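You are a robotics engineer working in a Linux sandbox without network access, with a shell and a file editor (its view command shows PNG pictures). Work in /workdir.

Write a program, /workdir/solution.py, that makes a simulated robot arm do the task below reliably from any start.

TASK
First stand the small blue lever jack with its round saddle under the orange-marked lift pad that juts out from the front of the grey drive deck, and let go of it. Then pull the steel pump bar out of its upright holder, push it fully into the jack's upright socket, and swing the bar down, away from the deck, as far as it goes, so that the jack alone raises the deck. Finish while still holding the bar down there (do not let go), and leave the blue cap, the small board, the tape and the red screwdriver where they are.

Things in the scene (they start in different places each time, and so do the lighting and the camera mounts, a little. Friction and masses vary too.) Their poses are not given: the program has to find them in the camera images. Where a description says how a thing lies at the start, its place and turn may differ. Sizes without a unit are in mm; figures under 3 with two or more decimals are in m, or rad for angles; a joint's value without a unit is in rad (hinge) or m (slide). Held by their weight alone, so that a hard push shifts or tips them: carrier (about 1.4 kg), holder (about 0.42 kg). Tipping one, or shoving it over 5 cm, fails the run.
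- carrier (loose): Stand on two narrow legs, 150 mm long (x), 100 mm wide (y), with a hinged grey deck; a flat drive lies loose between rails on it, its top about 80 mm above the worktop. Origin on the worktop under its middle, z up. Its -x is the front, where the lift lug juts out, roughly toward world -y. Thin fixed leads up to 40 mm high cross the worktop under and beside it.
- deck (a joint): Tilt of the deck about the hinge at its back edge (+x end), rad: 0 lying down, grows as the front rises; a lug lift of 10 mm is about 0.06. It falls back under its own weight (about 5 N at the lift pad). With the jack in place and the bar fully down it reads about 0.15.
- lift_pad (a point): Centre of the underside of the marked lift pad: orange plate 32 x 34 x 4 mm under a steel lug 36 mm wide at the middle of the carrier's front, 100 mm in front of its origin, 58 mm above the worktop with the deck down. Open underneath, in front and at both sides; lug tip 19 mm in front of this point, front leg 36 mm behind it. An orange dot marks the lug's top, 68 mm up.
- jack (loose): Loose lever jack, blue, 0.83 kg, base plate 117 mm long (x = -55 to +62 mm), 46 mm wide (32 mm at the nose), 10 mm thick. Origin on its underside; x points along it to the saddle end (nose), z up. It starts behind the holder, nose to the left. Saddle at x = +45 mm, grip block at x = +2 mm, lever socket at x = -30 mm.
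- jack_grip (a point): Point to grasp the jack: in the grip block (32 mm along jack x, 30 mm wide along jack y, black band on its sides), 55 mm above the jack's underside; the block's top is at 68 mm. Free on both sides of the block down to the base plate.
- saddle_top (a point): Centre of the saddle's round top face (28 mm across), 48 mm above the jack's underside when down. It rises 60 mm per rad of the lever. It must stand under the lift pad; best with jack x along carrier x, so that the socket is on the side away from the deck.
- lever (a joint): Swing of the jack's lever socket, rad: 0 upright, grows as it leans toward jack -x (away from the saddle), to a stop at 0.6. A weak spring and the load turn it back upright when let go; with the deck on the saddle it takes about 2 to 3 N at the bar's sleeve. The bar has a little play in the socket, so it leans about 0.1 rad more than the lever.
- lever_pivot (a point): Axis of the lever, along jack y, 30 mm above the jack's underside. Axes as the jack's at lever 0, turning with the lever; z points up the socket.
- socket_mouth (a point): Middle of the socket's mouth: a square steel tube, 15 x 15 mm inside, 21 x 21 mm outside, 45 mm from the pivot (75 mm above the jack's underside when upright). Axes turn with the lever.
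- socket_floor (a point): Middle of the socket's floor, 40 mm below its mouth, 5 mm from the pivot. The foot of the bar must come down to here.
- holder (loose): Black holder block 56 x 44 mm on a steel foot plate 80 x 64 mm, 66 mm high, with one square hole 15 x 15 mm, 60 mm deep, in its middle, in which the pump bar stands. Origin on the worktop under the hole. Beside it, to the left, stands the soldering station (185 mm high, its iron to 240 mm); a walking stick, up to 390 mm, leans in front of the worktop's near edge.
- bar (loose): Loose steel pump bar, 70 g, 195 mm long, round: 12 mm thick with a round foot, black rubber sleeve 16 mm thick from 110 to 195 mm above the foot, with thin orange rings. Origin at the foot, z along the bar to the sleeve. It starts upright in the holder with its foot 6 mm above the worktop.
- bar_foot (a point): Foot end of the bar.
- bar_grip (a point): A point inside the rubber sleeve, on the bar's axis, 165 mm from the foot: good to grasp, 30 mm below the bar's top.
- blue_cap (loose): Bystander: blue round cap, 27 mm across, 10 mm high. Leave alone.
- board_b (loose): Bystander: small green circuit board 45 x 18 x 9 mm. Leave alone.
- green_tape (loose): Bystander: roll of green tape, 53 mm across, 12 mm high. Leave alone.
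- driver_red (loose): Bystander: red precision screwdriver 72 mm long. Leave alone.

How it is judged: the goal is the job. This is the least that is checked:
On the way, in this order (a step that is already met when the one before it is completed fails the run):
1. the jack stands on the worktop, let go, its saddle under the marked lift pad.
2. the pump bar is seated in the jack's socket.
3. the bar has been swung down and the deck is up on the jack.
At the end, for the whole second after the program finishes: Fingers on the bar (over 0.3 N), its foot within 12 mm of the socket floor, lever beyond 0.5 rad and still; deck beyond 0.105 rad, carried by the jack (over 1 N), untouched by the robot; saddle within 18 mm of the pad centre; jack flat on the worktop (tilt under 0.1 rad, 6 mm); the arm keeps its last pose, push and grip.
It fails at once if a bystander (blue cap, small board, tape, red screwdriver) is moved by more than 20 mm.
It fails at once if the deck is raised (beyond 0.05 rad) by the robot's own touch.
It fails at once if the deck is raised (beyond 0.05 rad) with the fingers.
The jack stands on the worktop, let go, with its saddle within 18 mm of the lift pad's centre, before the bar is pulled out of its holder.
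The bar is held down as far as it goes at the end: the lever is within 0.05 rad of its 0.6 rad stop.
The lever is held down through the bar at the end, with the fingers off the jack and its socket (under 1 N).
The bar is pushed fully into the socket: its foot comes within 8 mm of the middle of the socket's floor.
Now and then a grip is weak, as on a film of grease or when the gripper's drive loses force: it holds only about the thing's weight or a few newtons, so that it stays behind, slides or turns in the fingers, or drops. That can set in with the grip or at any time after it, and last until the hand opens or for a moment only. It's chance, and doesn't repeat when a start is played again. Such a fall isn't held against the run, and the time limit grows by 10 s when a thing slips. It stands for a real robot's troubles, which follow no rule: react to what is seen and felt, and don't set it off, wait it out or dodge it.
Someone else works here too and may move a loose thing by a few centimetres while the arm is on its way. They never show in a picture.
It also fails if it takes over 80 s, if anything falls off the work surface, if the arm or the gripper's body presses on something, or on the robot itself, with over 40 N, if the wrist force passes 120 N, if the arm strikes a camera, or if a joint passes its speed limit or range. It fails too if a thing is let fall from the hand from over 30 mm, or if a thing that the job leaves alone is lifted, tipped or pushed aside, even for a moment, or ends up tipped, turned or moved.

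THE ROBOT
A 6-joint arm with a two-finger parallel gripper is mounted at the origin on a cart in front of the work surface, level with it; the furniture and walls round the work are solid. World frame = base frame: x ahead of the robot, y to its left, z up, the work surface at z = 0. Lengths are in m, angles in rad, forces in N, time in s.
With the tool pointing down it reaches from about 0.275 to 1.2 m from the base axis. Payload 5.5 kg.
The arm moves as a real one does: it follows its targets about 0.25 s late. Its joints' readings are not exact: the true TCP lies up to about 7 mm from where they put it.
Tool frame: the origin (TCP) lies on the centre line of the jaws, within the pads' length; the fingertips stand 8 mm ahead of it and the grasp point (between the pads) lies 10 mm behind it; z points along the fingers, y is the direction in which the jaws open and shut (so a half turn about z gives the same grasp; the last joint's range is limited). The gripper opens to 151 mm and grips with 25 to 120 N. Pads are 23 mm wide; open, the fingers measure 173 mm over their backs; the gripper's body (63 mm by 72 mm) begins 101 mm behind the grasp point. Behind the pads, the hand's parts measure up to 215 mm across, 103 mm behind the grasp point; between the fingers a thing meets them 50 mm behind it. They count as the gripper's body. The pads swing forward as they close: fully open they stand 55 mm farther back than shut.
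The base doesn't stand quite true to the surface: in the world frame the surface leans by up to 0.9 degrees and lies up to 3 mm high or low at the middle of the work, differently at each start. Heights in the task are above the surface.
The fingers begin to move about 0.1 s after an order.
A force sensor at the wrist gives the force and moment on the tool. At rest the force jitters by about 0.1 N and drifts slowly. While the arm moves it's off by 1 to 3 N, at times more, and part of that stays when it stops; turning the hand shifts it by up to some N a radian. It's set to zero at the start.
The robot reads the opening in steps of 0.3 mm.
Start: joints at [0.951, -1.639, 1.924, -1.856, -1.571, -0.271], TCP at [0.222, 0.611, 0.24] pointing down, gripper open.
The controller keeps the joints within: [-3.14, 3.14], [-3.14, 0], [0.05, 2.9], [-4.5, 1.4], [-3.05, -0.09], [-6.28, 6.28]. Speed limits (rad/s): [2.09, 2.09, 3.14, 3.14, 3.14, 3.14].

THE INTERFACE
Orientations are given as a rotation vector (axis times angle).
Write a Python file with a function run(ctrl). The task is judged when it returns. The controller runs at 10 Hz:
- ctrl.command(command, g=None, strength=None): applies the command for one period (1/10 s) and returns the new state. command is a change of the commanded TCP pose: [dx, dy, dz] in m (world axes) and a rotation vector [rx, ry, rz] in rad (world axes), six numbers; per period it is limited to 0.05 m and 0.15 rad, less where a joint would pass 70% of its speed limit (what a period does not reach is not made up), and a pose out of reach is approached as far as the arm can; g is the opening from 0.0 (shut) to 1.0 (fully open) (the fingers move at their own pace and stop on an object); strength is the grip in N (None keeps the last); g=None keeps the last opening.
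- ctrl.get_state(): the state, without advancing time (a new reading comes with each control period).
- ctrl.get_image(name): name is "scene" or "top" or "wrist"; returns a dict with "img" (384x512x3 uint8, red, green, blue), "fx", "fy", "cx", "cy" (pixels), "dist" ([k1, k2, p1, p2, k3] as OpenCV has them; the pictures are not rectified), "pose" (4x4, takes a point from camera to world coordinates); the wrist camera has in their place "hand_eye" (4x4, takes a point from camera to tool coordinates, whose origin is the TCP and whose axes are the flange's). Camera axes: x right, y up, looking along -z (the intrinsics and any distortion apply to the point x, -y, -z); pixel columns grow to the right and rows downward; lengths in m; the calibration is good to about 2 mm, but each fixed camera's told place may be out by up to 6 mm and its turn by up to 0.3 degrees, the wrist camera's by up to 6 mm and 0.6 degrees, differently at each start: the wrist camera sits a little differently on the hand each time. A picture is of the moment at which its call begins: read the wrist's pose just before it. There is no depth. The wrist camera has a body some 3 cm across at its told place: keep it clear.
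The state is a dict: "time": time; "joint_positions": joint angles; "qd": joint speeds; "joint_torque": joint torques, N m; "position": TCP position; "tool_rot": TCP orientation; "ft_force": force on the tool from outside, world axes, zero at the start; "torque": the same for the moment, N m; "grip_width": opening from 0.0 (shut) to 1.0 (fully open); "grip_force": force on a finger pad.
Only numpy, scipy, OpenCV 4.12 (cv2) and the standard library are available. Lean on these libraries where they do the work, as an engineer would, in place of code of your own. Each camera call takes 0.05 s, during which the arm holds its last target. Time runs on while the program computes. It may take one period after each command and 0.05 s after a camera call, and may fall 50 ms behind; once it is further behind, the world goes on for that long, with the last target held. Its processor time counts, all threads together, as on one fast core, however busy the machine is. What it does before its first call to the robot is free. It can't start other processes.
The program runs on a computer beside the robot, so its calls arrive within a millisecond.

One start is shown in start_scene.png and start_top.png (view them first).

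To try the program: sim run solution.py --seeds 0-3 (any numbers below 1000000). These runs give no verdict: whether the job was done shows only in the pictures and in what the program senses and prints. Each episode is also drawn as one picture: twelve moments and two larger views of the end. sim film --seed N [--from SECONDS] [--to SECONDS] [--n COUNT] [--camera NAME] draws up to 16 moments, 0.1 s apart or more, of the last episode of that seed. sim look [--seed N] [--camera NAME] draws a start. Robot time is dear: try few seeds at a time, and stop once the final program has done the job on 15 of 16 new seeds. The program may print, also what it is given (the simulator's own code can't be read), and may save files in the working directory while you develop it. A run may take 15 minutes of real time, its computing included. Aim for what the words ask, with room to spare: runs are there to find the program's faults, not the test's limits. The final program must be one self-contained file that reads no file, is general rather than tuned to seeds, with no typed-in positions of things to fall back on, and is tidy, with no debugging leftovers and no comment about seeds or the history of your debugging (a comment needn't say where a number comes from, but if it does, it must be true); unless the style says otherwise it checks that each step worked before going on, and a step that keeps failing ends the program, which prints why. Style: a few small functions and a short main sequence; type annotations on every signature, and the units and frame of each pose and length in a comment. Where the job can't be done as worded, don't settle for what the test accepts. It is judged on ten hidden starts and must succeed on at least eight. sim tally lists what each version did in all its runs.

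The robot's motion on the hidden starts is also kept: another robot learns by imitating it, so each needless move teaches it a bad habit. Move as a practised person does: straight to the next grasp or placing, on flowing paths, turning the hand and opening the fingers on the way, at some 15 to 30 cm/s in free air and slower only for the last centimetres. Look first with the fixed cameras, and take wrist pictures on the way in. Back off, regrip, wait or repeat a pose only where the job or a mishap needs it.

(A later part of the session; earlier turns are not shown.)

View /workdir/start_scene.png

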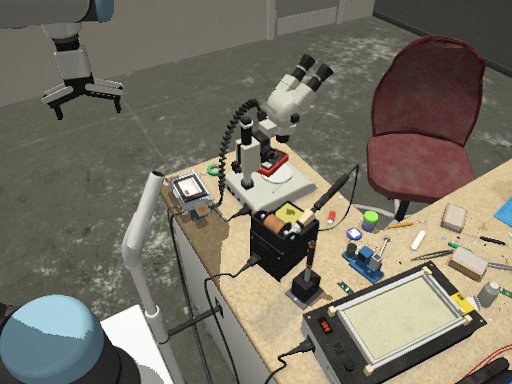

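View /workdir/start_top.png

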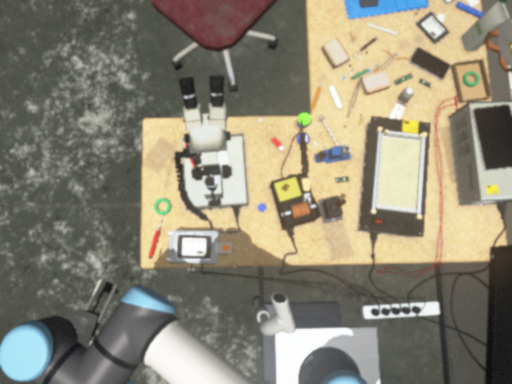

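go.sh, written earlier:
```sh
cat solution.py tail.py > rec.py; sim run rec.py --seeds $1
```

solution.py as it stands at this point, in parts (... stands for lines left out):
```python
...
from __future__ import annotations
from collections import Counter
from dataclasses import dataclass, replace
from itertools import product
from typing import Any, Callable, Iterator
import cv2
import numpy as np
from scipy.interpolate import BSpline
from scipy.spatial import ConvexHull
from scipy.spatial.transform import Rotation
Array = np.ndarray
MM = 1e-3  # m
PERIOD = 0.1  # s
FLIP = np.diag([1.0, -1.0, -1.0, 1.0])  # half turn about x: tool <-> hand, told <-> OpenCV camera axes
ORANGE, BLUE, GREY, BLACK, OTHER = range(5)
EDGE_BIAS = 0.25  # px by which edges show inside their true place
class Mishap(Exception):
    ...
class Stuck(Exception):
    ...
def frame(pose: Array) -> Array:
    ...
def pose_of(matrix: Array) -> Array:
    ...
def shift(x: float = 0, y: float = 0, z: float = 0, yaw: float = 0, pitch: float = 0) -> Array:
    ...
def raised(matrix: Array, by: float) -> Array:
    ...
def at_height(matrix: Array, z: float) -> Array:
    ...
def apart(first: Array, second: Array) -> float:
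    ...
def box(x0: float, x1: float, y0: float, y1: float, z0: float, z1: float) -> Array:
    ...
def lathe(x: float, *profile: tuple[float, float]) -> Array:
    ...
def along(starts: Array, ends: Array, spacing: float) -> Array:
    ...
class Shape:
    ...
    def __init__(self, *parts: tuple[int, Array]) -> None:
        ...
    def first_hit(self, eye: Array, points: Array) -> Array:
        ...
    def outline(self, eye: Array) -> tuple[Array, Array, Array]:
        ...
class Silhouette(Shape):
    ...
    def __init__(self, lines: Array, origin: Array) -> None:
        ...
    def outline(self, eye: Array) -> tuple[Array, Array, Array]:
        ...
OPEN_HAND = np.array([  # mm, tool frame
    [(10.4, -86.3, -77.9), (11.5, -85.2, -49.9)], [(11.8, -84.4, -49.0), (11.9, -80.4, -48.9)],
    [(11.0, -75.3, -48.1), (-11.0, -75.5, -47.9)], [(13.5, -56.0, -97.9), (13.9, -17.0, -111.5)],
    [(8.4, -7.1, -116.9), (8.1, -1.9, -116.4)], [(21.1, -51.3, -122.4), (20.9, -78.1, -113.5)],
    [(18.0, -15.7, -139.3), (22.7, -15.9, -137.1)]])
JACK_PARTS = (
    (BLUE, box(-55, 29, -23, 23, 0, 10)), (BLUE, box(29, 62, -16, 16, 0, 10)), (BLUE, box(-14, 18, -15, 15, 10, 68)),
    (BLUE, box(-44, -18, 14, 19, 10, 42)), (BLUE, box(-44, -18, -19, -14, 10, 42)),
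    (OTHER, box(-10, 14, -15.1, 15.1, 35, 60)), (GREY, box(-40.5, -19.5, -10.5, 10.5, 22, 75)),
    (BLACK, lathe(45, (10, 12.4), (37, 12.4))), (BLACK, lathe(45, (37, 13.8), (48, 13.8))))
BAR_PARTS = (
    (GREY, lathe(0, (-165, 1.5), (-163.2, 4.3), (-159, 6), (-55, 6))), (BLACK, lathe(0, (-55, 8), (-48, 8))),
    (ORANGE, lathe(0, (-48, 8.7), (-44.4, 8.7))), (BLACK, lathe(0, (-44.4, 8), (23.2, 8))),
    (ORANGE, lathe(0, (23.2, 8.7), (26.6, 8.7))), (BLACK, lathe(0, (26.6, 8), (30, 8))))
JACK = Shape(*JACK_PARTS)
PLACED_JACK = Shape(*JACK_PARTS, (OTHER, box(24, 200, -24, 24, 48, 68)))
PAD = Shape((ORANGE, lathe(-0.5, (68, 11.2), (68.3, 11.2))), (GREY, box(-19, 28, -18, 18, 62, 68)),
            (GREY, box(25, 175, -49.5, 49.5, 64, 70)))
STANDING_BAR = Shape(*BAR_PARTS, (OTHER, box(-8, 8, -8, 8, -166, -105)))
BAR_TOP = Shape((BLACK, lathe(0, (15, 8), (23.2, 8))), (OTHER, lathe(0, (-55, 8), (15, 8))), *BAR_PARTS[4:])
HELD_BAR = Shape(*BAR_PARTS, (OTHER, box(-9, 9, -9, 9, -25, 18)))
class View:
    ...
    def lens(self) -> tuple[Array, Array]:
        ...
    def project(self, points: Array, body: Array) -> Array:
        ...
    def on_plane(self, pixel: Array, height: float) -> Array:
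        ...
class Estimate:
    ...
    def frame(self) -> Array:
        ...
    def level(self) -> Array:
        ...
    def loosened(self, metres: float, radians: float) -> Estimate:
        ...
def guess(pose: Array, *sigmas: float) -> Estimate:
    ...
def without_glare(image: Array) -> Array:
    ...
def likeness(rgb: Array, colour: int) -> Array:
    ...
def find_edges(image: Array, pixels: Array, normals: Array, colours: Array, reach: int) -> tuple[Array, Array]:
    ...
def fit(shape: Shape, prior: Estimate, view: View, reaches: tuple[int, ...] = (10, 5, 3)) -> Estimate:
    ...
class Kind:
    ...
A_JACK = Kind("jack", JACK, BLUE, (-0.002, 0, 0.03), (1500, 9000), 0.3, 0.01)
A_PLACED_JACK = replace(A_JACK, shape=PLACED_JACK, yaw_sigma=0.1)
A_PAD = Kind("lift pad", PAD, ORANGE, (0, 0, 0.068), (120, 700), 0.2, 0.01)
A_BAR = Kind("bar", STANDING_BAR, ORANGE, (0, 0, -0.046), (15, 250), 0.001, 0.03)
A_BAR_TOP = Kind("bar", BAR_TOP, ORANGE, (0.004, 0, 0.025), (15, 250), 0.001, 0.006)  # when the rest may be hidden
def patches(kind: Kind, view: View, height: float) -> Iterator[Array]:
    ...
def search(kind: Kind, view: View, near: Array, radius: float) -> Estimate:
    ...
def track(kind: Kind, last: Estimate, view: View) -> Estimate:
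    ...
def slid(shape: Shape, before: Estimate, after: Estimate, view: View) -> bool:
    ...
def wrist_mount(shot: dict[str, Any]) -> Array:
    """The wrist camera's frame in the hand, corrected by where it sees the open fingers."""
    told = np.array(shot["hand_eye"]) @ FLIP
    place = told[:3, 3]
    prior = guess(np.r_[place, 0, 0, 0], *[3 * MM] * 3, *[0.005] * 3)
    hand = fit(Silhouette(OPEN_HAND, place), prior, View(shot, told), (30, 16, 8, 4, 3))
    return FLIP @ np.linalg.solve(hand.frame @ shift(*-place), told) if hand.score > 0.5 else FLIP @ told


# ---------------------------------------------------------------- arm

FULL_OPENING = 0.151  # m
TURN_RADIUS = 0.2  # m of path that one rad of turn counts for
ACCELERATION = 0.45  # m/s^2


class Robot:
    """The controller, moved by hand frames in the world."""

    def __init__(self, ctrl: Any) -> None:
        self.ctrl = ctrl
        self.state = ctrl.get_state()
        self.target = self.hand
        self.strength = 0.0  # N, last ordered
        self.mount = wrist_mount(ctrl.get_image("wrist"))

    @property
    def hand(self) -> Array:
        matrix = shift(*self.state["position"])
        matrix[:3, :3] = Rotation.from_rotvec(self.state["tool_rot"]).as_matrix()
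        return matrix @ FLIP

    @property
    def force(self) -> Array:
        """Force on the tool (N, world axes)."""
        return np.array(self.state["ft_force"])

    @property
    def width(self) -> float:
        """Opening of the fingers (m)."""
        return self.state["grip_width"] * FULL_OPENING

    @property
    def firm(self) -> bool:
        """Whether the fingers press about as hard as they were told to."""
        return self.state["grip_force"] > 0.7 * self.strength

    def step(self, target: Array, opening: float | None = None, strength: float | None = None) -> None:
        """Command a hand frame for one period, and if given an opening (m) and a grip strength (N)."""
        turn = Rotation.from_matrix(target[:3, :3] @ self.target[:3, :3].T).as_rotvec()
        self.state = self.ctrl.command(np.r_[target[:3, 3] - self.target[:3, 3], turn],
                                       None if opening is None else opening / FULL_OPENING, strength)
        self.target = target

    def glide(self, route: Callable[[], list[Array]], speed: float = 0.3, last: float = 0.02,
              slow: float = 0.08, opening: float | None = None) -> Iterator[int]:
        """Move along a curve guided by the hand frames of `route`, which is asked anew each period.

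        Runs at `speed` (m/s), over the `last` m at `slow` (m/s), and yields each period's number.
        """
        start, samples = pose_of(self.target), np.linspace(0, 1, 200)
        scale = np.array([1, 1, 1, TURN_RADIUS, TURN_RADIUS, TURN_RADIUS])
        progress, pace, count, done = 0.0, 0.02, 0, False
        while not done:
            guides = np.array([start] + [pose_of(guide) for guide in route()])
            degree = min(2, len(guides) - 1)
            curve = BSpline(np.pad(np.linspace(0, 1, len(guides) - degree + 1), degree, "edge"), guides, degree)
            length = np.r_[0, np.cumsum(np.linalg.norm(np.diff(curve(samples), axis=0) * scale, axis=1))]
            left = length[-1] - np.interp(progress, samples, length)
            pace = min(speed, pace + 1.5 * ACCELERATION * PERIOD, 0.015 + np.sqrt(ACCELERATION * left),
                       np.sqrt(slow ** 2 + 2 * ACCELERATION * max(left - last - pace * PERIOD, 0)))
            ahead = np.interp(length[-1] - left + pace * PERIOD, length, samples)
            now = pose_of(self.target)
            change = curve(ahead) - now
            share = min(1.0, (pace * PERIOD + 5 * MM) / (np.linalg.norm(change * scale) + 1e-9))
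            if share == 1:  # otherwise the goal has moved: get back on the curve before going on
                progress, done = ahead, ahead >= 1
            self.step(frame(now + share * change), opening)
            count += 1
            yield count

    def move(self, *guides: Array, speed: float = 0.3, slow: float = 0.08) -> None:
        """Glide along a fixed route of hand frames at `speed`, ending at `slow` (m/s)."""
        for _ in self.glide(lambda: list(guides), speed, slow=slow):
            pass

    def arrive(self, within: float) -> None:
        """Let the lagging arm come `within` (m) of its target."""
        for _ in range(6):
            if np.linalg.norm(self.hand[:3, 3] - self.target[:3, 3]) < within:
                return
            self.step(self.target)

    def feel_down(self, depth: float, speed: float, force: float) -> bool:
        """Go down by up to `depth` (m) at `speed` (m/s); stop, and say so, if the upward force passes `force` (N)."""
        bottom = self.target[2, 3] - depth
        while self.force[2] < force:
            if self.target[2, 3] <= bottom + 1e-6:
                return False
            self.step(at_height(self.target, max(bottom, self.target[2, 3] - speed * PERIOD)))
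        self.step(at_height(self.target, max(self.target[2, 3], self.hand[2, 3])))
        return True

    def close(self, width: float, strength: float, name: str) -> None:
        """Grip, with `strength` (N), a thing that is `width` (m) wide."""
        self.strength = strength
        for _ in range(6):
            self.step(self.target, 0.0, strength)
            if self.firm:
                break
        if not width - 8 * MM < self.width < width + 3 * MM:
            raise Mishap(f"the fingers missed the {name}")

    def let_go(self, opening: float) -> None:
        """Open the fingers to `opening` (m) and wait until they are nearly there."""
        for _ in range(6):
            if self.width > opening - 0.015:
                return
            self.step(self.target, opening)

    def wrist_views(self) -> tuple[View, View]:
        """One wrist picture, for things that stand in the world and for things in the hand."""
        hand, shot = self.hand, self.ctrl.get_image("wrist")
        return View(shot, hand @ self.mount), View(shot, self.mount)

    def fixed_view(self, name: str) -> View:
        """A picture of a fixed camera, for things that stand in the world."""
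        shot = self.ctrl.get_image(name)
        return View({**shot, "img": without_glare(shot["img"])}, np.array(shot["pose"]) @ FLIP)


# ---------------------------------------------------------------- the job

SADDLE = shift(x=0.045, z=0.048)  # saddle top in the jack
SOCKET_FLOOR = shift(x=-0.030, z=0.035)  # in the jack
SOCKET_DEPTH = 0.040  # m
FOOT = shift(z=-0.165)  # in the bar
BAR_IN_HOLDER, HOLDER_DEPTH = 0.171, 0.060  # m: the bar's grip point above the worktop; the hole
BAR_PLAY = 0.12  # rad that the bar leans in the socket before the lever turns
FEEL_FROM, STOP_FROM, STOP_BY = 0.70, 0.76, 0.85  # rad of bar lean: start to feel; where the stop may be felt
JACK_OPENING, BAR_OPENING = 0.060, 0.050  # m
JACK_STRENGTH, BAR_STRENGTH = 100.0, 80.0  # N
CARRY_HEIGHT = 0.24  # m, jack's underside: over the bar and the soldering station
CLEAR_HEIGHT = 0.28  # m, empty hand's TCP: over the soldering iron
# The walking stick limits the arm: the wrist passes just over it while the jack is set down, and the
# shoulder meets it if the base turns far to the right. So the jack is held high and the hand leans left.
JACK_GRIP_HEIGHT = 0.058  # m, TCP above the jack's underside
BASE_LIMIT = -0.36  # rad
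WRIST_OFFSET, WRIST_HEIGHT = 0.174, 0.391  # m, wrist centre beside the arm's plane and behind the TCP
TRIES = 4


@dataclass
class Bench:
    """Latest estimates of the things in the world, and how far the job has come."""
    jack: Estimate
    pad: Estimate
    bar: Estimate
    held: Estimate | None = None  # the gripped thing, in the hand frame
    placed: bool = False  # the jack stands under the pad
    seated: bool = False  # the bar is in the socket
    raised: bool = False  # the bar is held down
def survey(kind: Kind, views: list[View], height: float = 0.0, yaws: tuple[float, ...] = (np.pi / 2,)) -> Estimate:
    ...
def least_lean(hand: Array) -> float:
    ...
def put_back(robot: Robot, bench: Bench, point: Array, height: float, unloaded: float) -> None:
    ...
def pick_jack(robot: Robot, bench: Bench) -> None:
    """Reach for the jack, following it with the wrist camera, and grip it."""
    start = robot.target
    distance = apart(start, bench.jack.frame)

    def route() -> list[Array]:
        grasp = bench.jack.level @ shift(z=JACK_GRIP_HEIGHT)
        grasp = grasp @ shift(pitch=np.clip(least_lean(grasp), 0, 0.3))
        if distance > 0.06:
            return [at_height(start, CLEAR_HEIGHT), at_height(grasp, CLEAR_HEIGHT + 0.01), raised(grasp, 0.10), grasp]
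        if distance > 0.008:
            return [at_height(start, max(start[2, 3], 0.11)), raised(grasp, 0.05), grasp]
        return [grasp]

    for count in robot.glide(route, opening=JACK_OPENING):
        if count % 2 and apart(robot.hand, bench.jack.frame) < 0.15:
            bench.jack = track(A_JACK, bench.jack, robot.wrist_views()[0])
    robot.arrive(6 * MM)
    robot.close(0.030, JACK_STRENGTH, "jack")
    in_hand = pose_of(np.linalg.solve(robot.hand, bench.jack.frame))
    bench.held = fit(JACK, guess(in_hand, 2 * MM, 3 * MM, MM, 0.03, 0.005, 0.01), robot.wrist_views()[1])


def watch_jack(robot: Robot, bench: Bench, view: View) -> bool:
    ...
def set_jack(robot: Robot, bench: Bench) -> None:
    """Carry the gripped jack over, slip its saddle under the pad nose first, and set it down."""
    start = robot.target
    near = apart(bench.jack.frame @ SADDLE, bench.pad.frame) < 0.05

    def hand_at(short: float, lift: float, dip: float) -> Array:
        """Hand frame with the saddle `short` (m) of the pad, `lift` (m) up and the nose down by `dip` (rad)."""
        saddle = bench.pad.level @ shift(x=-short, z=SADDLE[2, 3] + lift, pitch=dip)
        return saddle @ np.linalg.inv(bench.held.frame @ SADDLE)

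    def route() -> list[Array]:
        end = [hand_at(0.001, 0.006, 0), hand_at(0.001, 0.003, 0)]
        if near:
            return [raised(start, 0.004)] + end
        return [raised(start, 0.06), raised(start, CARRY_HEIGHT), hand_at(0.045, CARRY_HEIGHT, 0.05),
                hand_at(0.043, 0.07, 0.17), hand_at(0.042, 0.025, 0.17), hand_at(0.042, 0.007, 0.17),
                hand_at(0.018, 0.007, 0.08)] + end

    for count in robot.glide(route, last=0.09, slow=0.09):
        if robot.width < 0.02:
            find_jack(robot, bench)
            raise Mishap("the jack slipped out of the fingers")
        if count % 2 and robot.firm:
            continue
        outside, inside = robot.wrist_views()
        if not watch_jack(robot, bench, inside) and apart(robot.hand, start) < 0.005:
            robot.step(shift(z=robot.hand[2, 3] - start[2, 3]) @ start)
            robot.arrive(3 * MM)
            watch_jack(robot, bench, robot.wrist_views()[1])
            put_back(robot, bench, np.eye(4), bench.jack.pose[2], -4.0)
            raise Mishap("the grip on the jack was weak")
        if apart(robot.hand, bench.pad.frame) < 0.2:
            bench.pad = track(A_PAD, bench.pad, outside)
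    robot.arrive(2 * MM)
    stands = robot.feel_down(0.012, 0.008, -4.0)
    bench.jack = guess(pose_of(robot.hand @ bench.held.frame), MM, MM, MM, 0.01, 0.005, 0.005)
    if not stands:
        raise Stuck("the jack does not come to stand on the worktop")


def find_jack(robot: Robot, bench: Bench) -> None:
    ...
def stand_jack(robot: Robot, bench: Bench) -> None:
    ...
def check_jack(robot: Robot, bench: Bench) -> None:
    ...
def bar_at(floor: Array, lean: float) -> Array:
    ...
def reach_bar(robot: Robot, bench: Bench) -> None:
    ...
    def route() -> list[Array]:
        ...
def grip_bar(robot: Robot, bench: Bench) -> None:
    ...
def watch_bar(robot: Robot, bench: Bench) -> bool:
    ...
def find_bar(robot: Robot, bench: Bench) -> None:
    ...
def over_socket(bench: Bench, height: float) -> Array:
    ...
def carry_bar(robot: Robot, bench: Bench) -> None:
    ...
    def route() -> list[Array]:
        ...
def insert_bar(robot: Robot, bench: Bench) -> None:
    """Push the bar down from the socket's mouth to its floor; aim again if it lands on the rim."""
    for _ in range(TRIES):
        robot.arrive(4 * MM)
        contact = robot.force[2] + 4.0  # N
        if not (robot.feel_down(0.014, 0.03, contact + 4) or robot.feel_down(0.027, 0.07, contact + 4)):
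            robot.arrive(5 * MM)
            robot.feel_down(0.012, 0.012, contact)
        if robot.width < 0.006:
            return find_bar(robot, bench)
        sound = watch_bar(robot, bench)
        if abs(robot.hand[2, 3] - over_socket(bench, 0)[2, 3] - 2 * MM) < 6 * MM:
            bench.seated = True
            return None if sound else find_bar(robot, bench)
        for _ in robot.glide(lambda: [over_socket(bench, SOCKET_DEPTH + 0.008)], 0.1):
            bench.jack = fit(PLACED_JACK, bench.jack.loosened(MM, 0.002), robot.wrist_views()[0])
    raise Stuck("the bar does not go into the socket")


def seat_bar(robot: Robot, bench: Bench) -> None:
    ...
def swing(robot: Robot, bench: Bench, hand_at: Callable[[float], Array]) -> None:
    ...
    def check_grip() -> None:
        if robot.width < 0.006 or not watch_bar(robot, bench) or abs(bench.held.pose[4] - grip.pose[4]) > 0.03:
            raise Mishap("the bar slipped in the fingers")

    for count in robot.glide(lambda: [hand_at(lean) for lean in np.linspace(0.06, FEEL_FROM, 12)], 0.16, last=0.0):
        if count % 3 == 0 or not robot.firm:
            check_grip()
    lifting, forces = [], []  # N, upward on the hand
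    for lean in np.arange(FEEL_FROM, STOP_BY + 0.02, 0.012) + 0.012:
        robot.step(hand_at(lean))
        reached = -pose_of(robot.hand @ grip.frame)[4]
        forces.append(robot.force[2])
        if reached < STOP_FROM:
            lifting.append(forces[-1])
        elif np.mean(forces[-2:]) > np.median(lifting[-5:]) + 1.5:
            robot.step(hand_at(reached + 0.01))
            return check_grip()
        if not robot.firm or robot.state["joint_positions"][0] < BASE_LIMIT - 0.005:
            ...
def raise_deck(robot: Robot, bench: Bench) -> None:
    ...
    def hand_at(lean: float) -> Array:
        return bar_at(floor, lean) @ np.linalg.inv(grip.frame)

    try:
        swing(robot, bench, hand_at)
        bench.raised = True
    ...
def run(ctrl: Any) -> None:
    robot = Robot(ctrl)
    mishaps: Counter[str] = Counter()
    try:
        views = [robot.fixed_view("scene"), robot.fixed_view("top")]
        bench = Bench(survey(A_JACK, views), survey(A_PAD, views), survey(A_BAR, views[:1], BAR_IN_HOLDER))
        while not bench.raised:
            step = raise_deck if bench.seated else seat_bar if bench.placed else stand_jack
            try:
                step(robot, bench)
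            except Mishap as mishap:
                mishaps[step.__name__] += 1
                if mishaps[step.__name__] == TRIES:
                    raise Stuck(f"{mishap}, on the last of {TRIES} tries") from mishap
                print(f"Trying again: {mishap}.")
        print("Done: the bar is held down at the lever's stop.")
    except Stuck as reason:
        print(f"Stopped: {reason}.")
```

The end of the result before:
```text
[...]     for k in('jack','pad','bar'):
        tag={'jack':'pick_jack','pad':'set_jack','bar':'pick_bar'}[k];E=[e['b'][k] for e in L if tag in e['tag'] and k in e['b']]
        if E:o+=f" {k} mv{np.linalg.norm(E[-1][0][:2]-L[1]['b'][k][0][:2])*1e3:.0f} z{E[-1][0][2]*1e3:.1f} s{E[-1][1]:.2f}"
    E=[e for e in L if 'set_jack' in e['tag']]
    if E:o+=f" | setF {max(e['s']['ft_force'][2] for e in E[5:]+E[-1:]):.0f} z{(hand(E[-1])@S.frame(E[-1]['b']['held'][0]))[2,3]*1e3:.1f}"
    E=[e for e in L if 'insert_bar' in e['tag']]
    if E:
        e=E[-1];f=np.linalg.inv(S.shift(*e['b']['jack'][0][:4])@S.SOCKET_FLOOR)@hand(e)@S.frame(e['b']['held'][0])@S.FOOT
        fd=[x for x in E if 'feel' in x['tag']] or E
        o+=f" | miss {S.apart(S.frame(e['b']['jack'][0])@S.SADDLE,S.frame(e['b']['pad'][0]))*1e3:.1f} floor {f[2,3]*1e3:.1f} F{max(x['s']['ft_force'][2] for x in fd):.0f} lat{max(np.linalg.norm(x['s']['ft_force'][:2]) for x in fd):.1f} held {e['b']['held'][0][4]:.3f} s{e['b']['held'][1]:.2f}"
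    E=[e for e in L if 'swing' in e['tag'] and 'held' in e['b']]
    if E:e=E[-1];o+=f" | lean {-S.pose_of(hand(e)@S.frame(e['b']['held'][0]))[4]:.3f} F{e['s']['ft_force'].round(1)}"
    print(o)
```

```bash
cd /workdir && cat out.txt | tail -40; python3 summ.py; cat ws.py; cat dev.py | head -40; ls -t data | head -12
```

```text
seed 20: ran (23.47 s, 0.27 s of it while the program computed)
  peaks (forces smoothed over 0.04 s; joint_speed as a share of its limit): {'wrist_N': 23.62, 'joint_speed': 0.32}; upsets: ['jack was moved 26 mm at 3.1 s']
  printed:
    Done: the bar is held down at the lever's stop.
    log 83401
seed 21: ran (23.58 s, 0.18 s of it while the program computed)
  peaks (forces smoothed over 0.04 s; joint_speed as a share of its limit): {'wrist_N': 20.64, 'joint_speed': 0.3}
  printed:
    Done: the bar is held down at the lever's stop.
    log 08314
seed 22: ran (23.67 s, 0.72 s of it while the program computed)
  peaks (forces smoothed over 0.04 s; joint_speed as a share of its limit): {'wrist_N': 21.7, 'joint_speed': 0.32}
  printed:
    Done: the bar is held down at the lever's stop.
    log 01088
seed 23: ran (25.63 s, 0.18 s of it while the program computed)
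  peaks (forces smoothed over 0.04 s; joint_speed as a share of its limit): {'wrist_N': 20.67, 'joint_speed': 0.31}; upsets: ['jack was moved 27 mm at 3.0 s']
  printed:
    Trying again: the jack slipped out of the fingers.
    Done: the bar is held down at the lever's stop.
    log 65520
seed 24: ran (24.07 s, 0.17 s of it while the program computed)
  peaks (forces smoothed over 0.04 s; joint_speed as a share of its limit): {'wrist_N': 22.97, 'joint_speed': 0.31}; upsets: ['jack was moved 35 mm at 3.1 s']
  printed:
    Done: the bar is held down at the lever's stop.
    log 74989
seed 25: ran (24.13 s, 0.28 s of it while the program computed)
  peaks (forces smoothed over 0.04 s; joint_speed as a share of its limit): {'wrist_N': 22.63, 'joint_speed': 0.32}
  printed:
    Done: the bar is held down at the lever's stop.
    log 88221
seed 20 drawn, picture: /workdir/pics/film_48_20.png
seed 21 drawn, picture: /workdir/pics/film_48_21.png
seed 22 drawn, picture: /workdir/pics/film_48_22.png
seed 23 drawn, picture: /workdir/pics/film_48_23.png
seed 24 drawn, picture: /workdir/pics/film_48_24.png
seed 25 drawn, picture: /workdir/pics/film_48_25.png
6 run
83401 q1min -0.346 jack mv27 z7.8 s0.60 pad mv3 z1.2 s0.66 | setF 4 z2.7 | miss 0.5 floor 1.7 F23 lat2.5 held -0.654 s0.88 | lean 0.788 F[-1.8  1.   2.5]
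08314 q1min -0.362 jack mv8 z4.5 s0.75 pad mv12 z4.1 s0.61 | setF 7 z6.2 | miss 0.2 floor 3.4 F15 lat1.0 held -0.782 s0.90 | lean 0.825 F[-2.3 -0.6  6.8]
01088 q1min -0.324 jack mv11 z2.2 s0.72 pad mv9 z-1.1 s0.73 | setF 3 z2.0 | miss 1.0 floor 2.7 F21 lat2.6 held -0.672 s0.83 | lean 0.801 F[-2.7 -0.   3.3]
65520 q1min -0.322 jack mv17 z9.6 s0.75 pad mv6 z2.7 s0.81 | setF 6 z6.4 | miss 0.5 floor 2.3 F17 lat1.3 held -0.683 s0.76 | lean 0.800 F[-2.2 -0.9  4.8]
74989 q1min -0.343 jack mv30 z1.3 s0.60 pad mv8 z0.8 s0.76 | setF 6 z2.4 | miss 1.1 floor 2.1 F13 lat1.3 held -0.703 s0.83 | lean 0.837 F[-2.2 -1.3  6.3]
88221 q1min -0.344 jack mv7 z3.7 s0.70 pad mv7 z5.0 s0.76 | setF 9 z5.2 | miss 0.3 floor 1.6 F24 lat2.7 held -0.705 s0.83 | lean 0.800 F[-2.4 -1.2  5.9]
from dev import *;import sys
ims=[]
for a in sys.argv[1:]:
    k,ts=a.split(':');L=pickle.load(open(f'data/run{k}.pkl','rb'))
    ims+=[min([e for e in L if 'wrist' in e],key=lambda e:abs(e['s']['time']-float(t)))['wrist']['img'] for t in ts.split(',')]
sheet(ims,3)
import pickle,cv2,numpy as np
from scipy.spatial.transform import Rotation as R
def K(c): return np.array([[c['fx'],0,c['cx']],[0,c['fy'],c['cy']],[0,0,1.]])
F=np.diag([1,-1,-1.])
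def proj(c,P):
    T=c['pose'];q=(np.asarray(P,float).reshape(-1,3)-T[:3,3])@T[:3,:3]@F
    return cv2.projectPoints(q,np.zeros(3),np.zeros(3),K(c),c['dist'])[0][:,0]
def ray(c,uv):
    n=cv2.undistortPoints(np.array(uv,float).reshape(1,1,2),K(c),c['dist'])[0,0]
    d=c['pose'][:3,:3]@F@np.array([*n,1]);return c['pose'][:3,3],d/np.linalg.norm(d)
def onz(c,uv,z):
    o,d=ray(c,uv);return o+d*(z-o[2])/d[2]
def tri(*rs):
    A=sum(np.eye(3)-np.outer(d,d) for o,d in rs);b=sum((np.eye(3)-np.outer(d,d))@o for o,d in rs)
    p=np.linalg.solve(A,b);return p,[np.linalg.norm(np.cross(p-o,d)) for o,d in rs]
def ortho(c,z,x0,x1,y0,y1,r):
    xs=np.arange(x1,x0,-r);ys=np.arange(y1,y0,-r)
    X,Y=np.meshgrid(xs,ys,indexing='ij');uv=proj(c,np.stack([X,Y,X*0+z],-1)).reshape(*X.shape,2).astype('f4')
    return cv2.remap(c['img'],uv[...,0],uv[...,1],cv2.INTER_CUBIC)
def load(k): return pickle.load(open(f'data/start{k}.pkl','rb'))
def wcam(e):
    c=dict(e['wrist']);T=np.eye(4);T[:3,:3]=R.from_rotvec(e['s']['tool_rot']).as_matrix();T[:3,3]=e['s']['position'];c['pose']=T@c['hand_eye'];return c
def sheet(im,n,f='pics/a.png'):
    im=list(im);im+=[im[0]*0]*(-len(im)%n)
    cv2.imwrite(f,np.vstack([np.hstack(im[i:i+n]) for i in range(0,len(im),n)])[:,:,::-1])
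np.set_printoptions(precision=4,suppress=True,linewidth=200)
F4=np.diag([1,-1,-1,1.])
def mkview(c):
    import vis
    return vis.View(c['img'],K(c),c['dist'],c['pose']@F4)
def overlay(v,D,size=500):
    p=D['pixels'];c=(p.min(0)+p.max(0))/2;h=(p.max(0)-p.min(0)).max()/2*1.2;k=size/2/h
    M=np.array([[k,0,size/2-k*c[0]],[0,k,size/2-k*c[1]]]);o=cv2.warpAffine(v.image,M,(size,size),flags=cv2.INTER_CUBIC)
    o=(255*(o/255.)**.75).astype('u1')
    for q,a in zip(p@M[:,:2].T+M[:,2],D['agree']):cv2.circle(o,tuple(np.round(q).astype(int)),1+(size>300),(0,255,0) if a else (255,0,0),-1)
    return o
def est(p,s):
    import vis
    return vis.Estimate(np.array(p,float),np.diag(np.array(s)**2))
def calib(d):
run88221.pkl
run74989.pkl
run65520.pkl
run01088.pkl
run08314.pkl
run83401.pkl
lines.npy
start8.pkl
start31.pkl
start30.pkl
start29.pkl
start28.pkl
```

```bash
cd /workdir && python3 ws.py 83401:99 08314:99 01088:99 65520:99 74989:99 88221:99
```

View /workdir/pics/a.png

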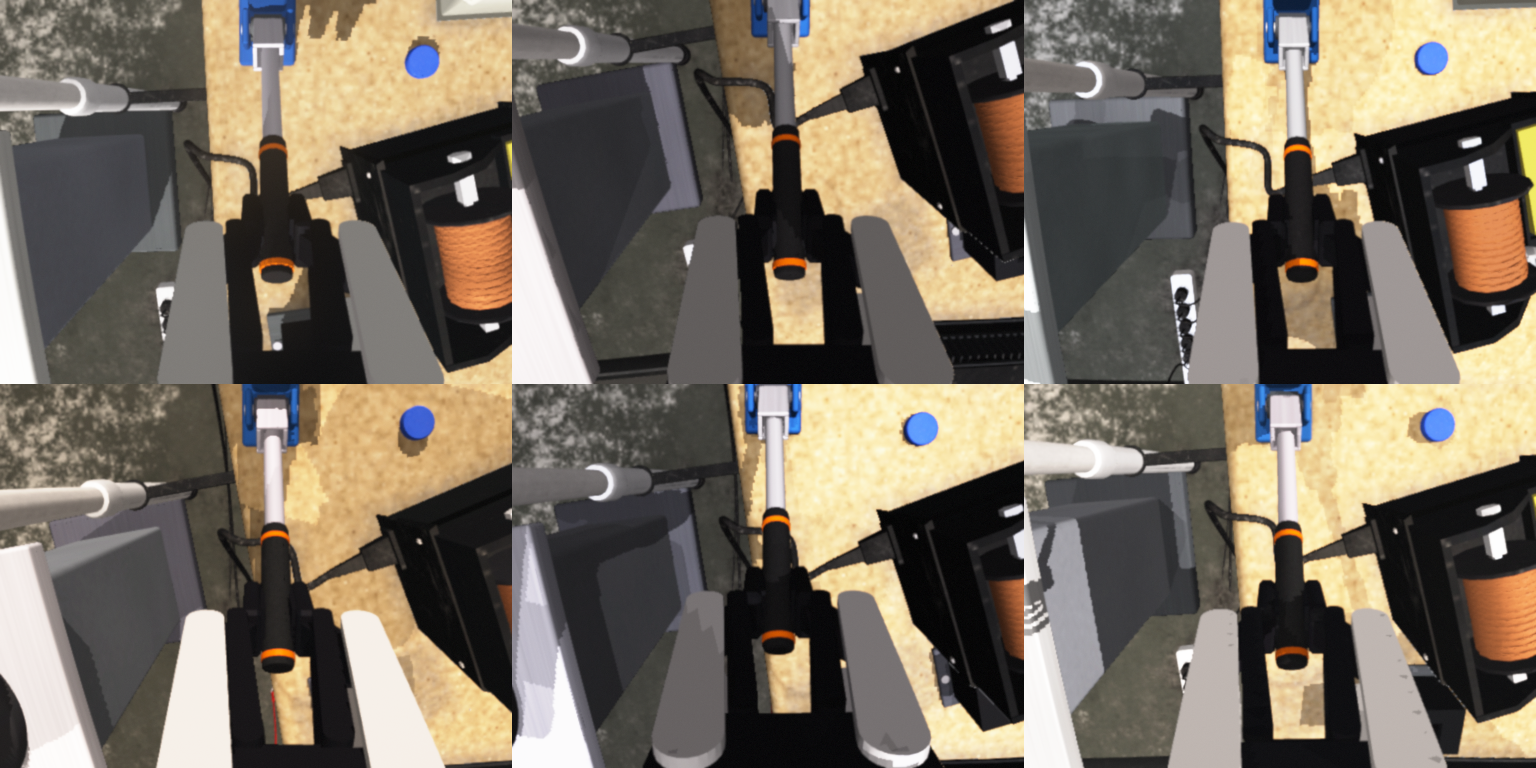

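```bash
cd /workdir && cp solution.py v_ctx2.py && python3 - <<'E'
s=open('solution.py').read()
def rep(a,b):
    global s
    assert s.count(a)==1,a
    s=s.replace(a,b)
rep('''    start = robot.target
    distance = apart(start, bench.jack.frame)

    def route''','''    start = robot.target
    if apart(start, bench.jack.frame) < 0.15:
        bench.jack = track(A_JACK, bench.jack.loosened(3 * MM, 0.02), robot.wrist_views()[0])
    distance = apart(start, bench.jack.frame)

    def route''')
rep("BASE_LIMIT - 0.005","BASE_LIMIT - 0.02")
rep("    raised: bool = False  # the bar is held down","    down: bool = False  # the bar is held down")
rep("bench.raised = True","bench.down = True")
rep("while not bench.raised","while not bench.down")
rep('''        if not (robot.feel_down(0.014, 0.03, contact + 4) or robot.feel_down(0.027, 0.07, contact + 4)):
            robot.arrive(5 * MM)
            robot.feel_down(0.012, 0.012, contact)
''','''        landed = robot.feel_down(0.014, 0.03, contact + 4) or robot.feel_down(0.027, 0.07, contact + 4)
        if not landed:
            robot.arrive(5 * MM)
            landed = robot.feel_down(0.015, 0.012, contact)
''')
rep('''        if abs(robot.hand[2, 3] - over_socket(bench, 0)[2, 3] - 2 * MM) < 6 * MM:''','''        if (landed or not sound) and abs(robot.hand[2, 3] - over_socket(bench, 0)[2, 3] - 2 * MM) < 6 * MM:''')
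open('solution.py','w').write(s)
t=open('tail.py').read()
t=t.replace("    finally:\n","    finally:\n        LOG[-1]['end']=[ctrl.get_image('scene'),ctrl.get_image('top')]\n")
open('tail.py','w').write(t)
E
sh go.sh 26-29 | tee out.txt; python3 summ.py
```

```text
seed 26: ran (24.77 s, 0.23 s of it while the program computed)
  peaks (forces smoothed over 0.04 s; joint_speed as a share of its limit): {'wrist_N': 20.26, 'joint_speed': 0.33}
  printed:
    Done: the bar is held down at the lever's stop.
    log 72318
seed 27: ran (24.41 s, 0.21 s of it while the program computed)
  peaks (forces smoothed over 0.04 s; joint_speed as a share of its limit): {'wrist_N': 24.45, 'joint_speed': 0.32}; upsets: ['jack was moved 32 mm at 3.0 s']
  printed:
    Done: the bar is held down at the lever's stop.
    log 64267
seed 28: ran (34.57 s, 0.17 s of it while the program computed)
  peaks (forces smoothed over 0.04 s; joint_speed as a share of its limit): {'wrist_N': 106.24, 'joint_speed': 0.31}
  printed:
    Trying again: the grip on the jack was weak.
    Trying again: the saddle is no longer under the pad.
    Done: the bar is held down at the lever's stop.
    log 49581
seed 29: ran (23.74 s, 0.34 s of it while the program computed)
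  peaks (forces smoothed over 0.04 s; joint_speed as a share of its limit): {'wrist_N': 23.58, 'joint_speed': 0.31}
  printed:
    Done: the bar is held down at the lever's stop.
    log 88652
seed 26 drawn, picture: /workdir/pics/film_52_26.png
seed 27 drawn, picture: /workdir/pics/film_52_27.png
seed 28 drawn, picture: /workdir/pics/film_52_28.png
seed 29 drawn, picture: /workdir/pics/film_52_29.png
4 run
72318 q1min -0.330 jack mv12 z1.0 s0.63 pad mv9 z-3.1 s0.76 | setF 6 z-4.4 | miss 4.7 floor 1.4 F20 lat2.4 held -0.642 s0.86 | lean 0.813 F[-2.   1.4  3.3]
64267 q1min -0.360 jack mv37 z3.6 s0.71 pad mv7 z3.2 s0.83 | setF 16 z3.9 | miss 0.8 floor 2.2 F13 lat1.4 held -0.672 s0.86 | lean 0.837 F[-2.6 -0.6  5.9]
49581 q1min -0.338 jack mv378 z6.8 s0.41 pad mv11 z1.8 s0.80 | setF 101 z6.8 | miss 0.4 floor 0.0 F17 lat1.5 held -0.679 s0.83 | lean 0.824 F[-2.4 -2.5  7.9]
88652 q1min -0.352 jack mv7 z7.3 s0.75 pad mv4 z0.2 s0.61 | setF 9 z5.3 | miss 0.9 floor 1.2 F19 lat1.4 held -0.691 s0.83 | lean 0.825 F[-1.7 -0.3  8.5]
```

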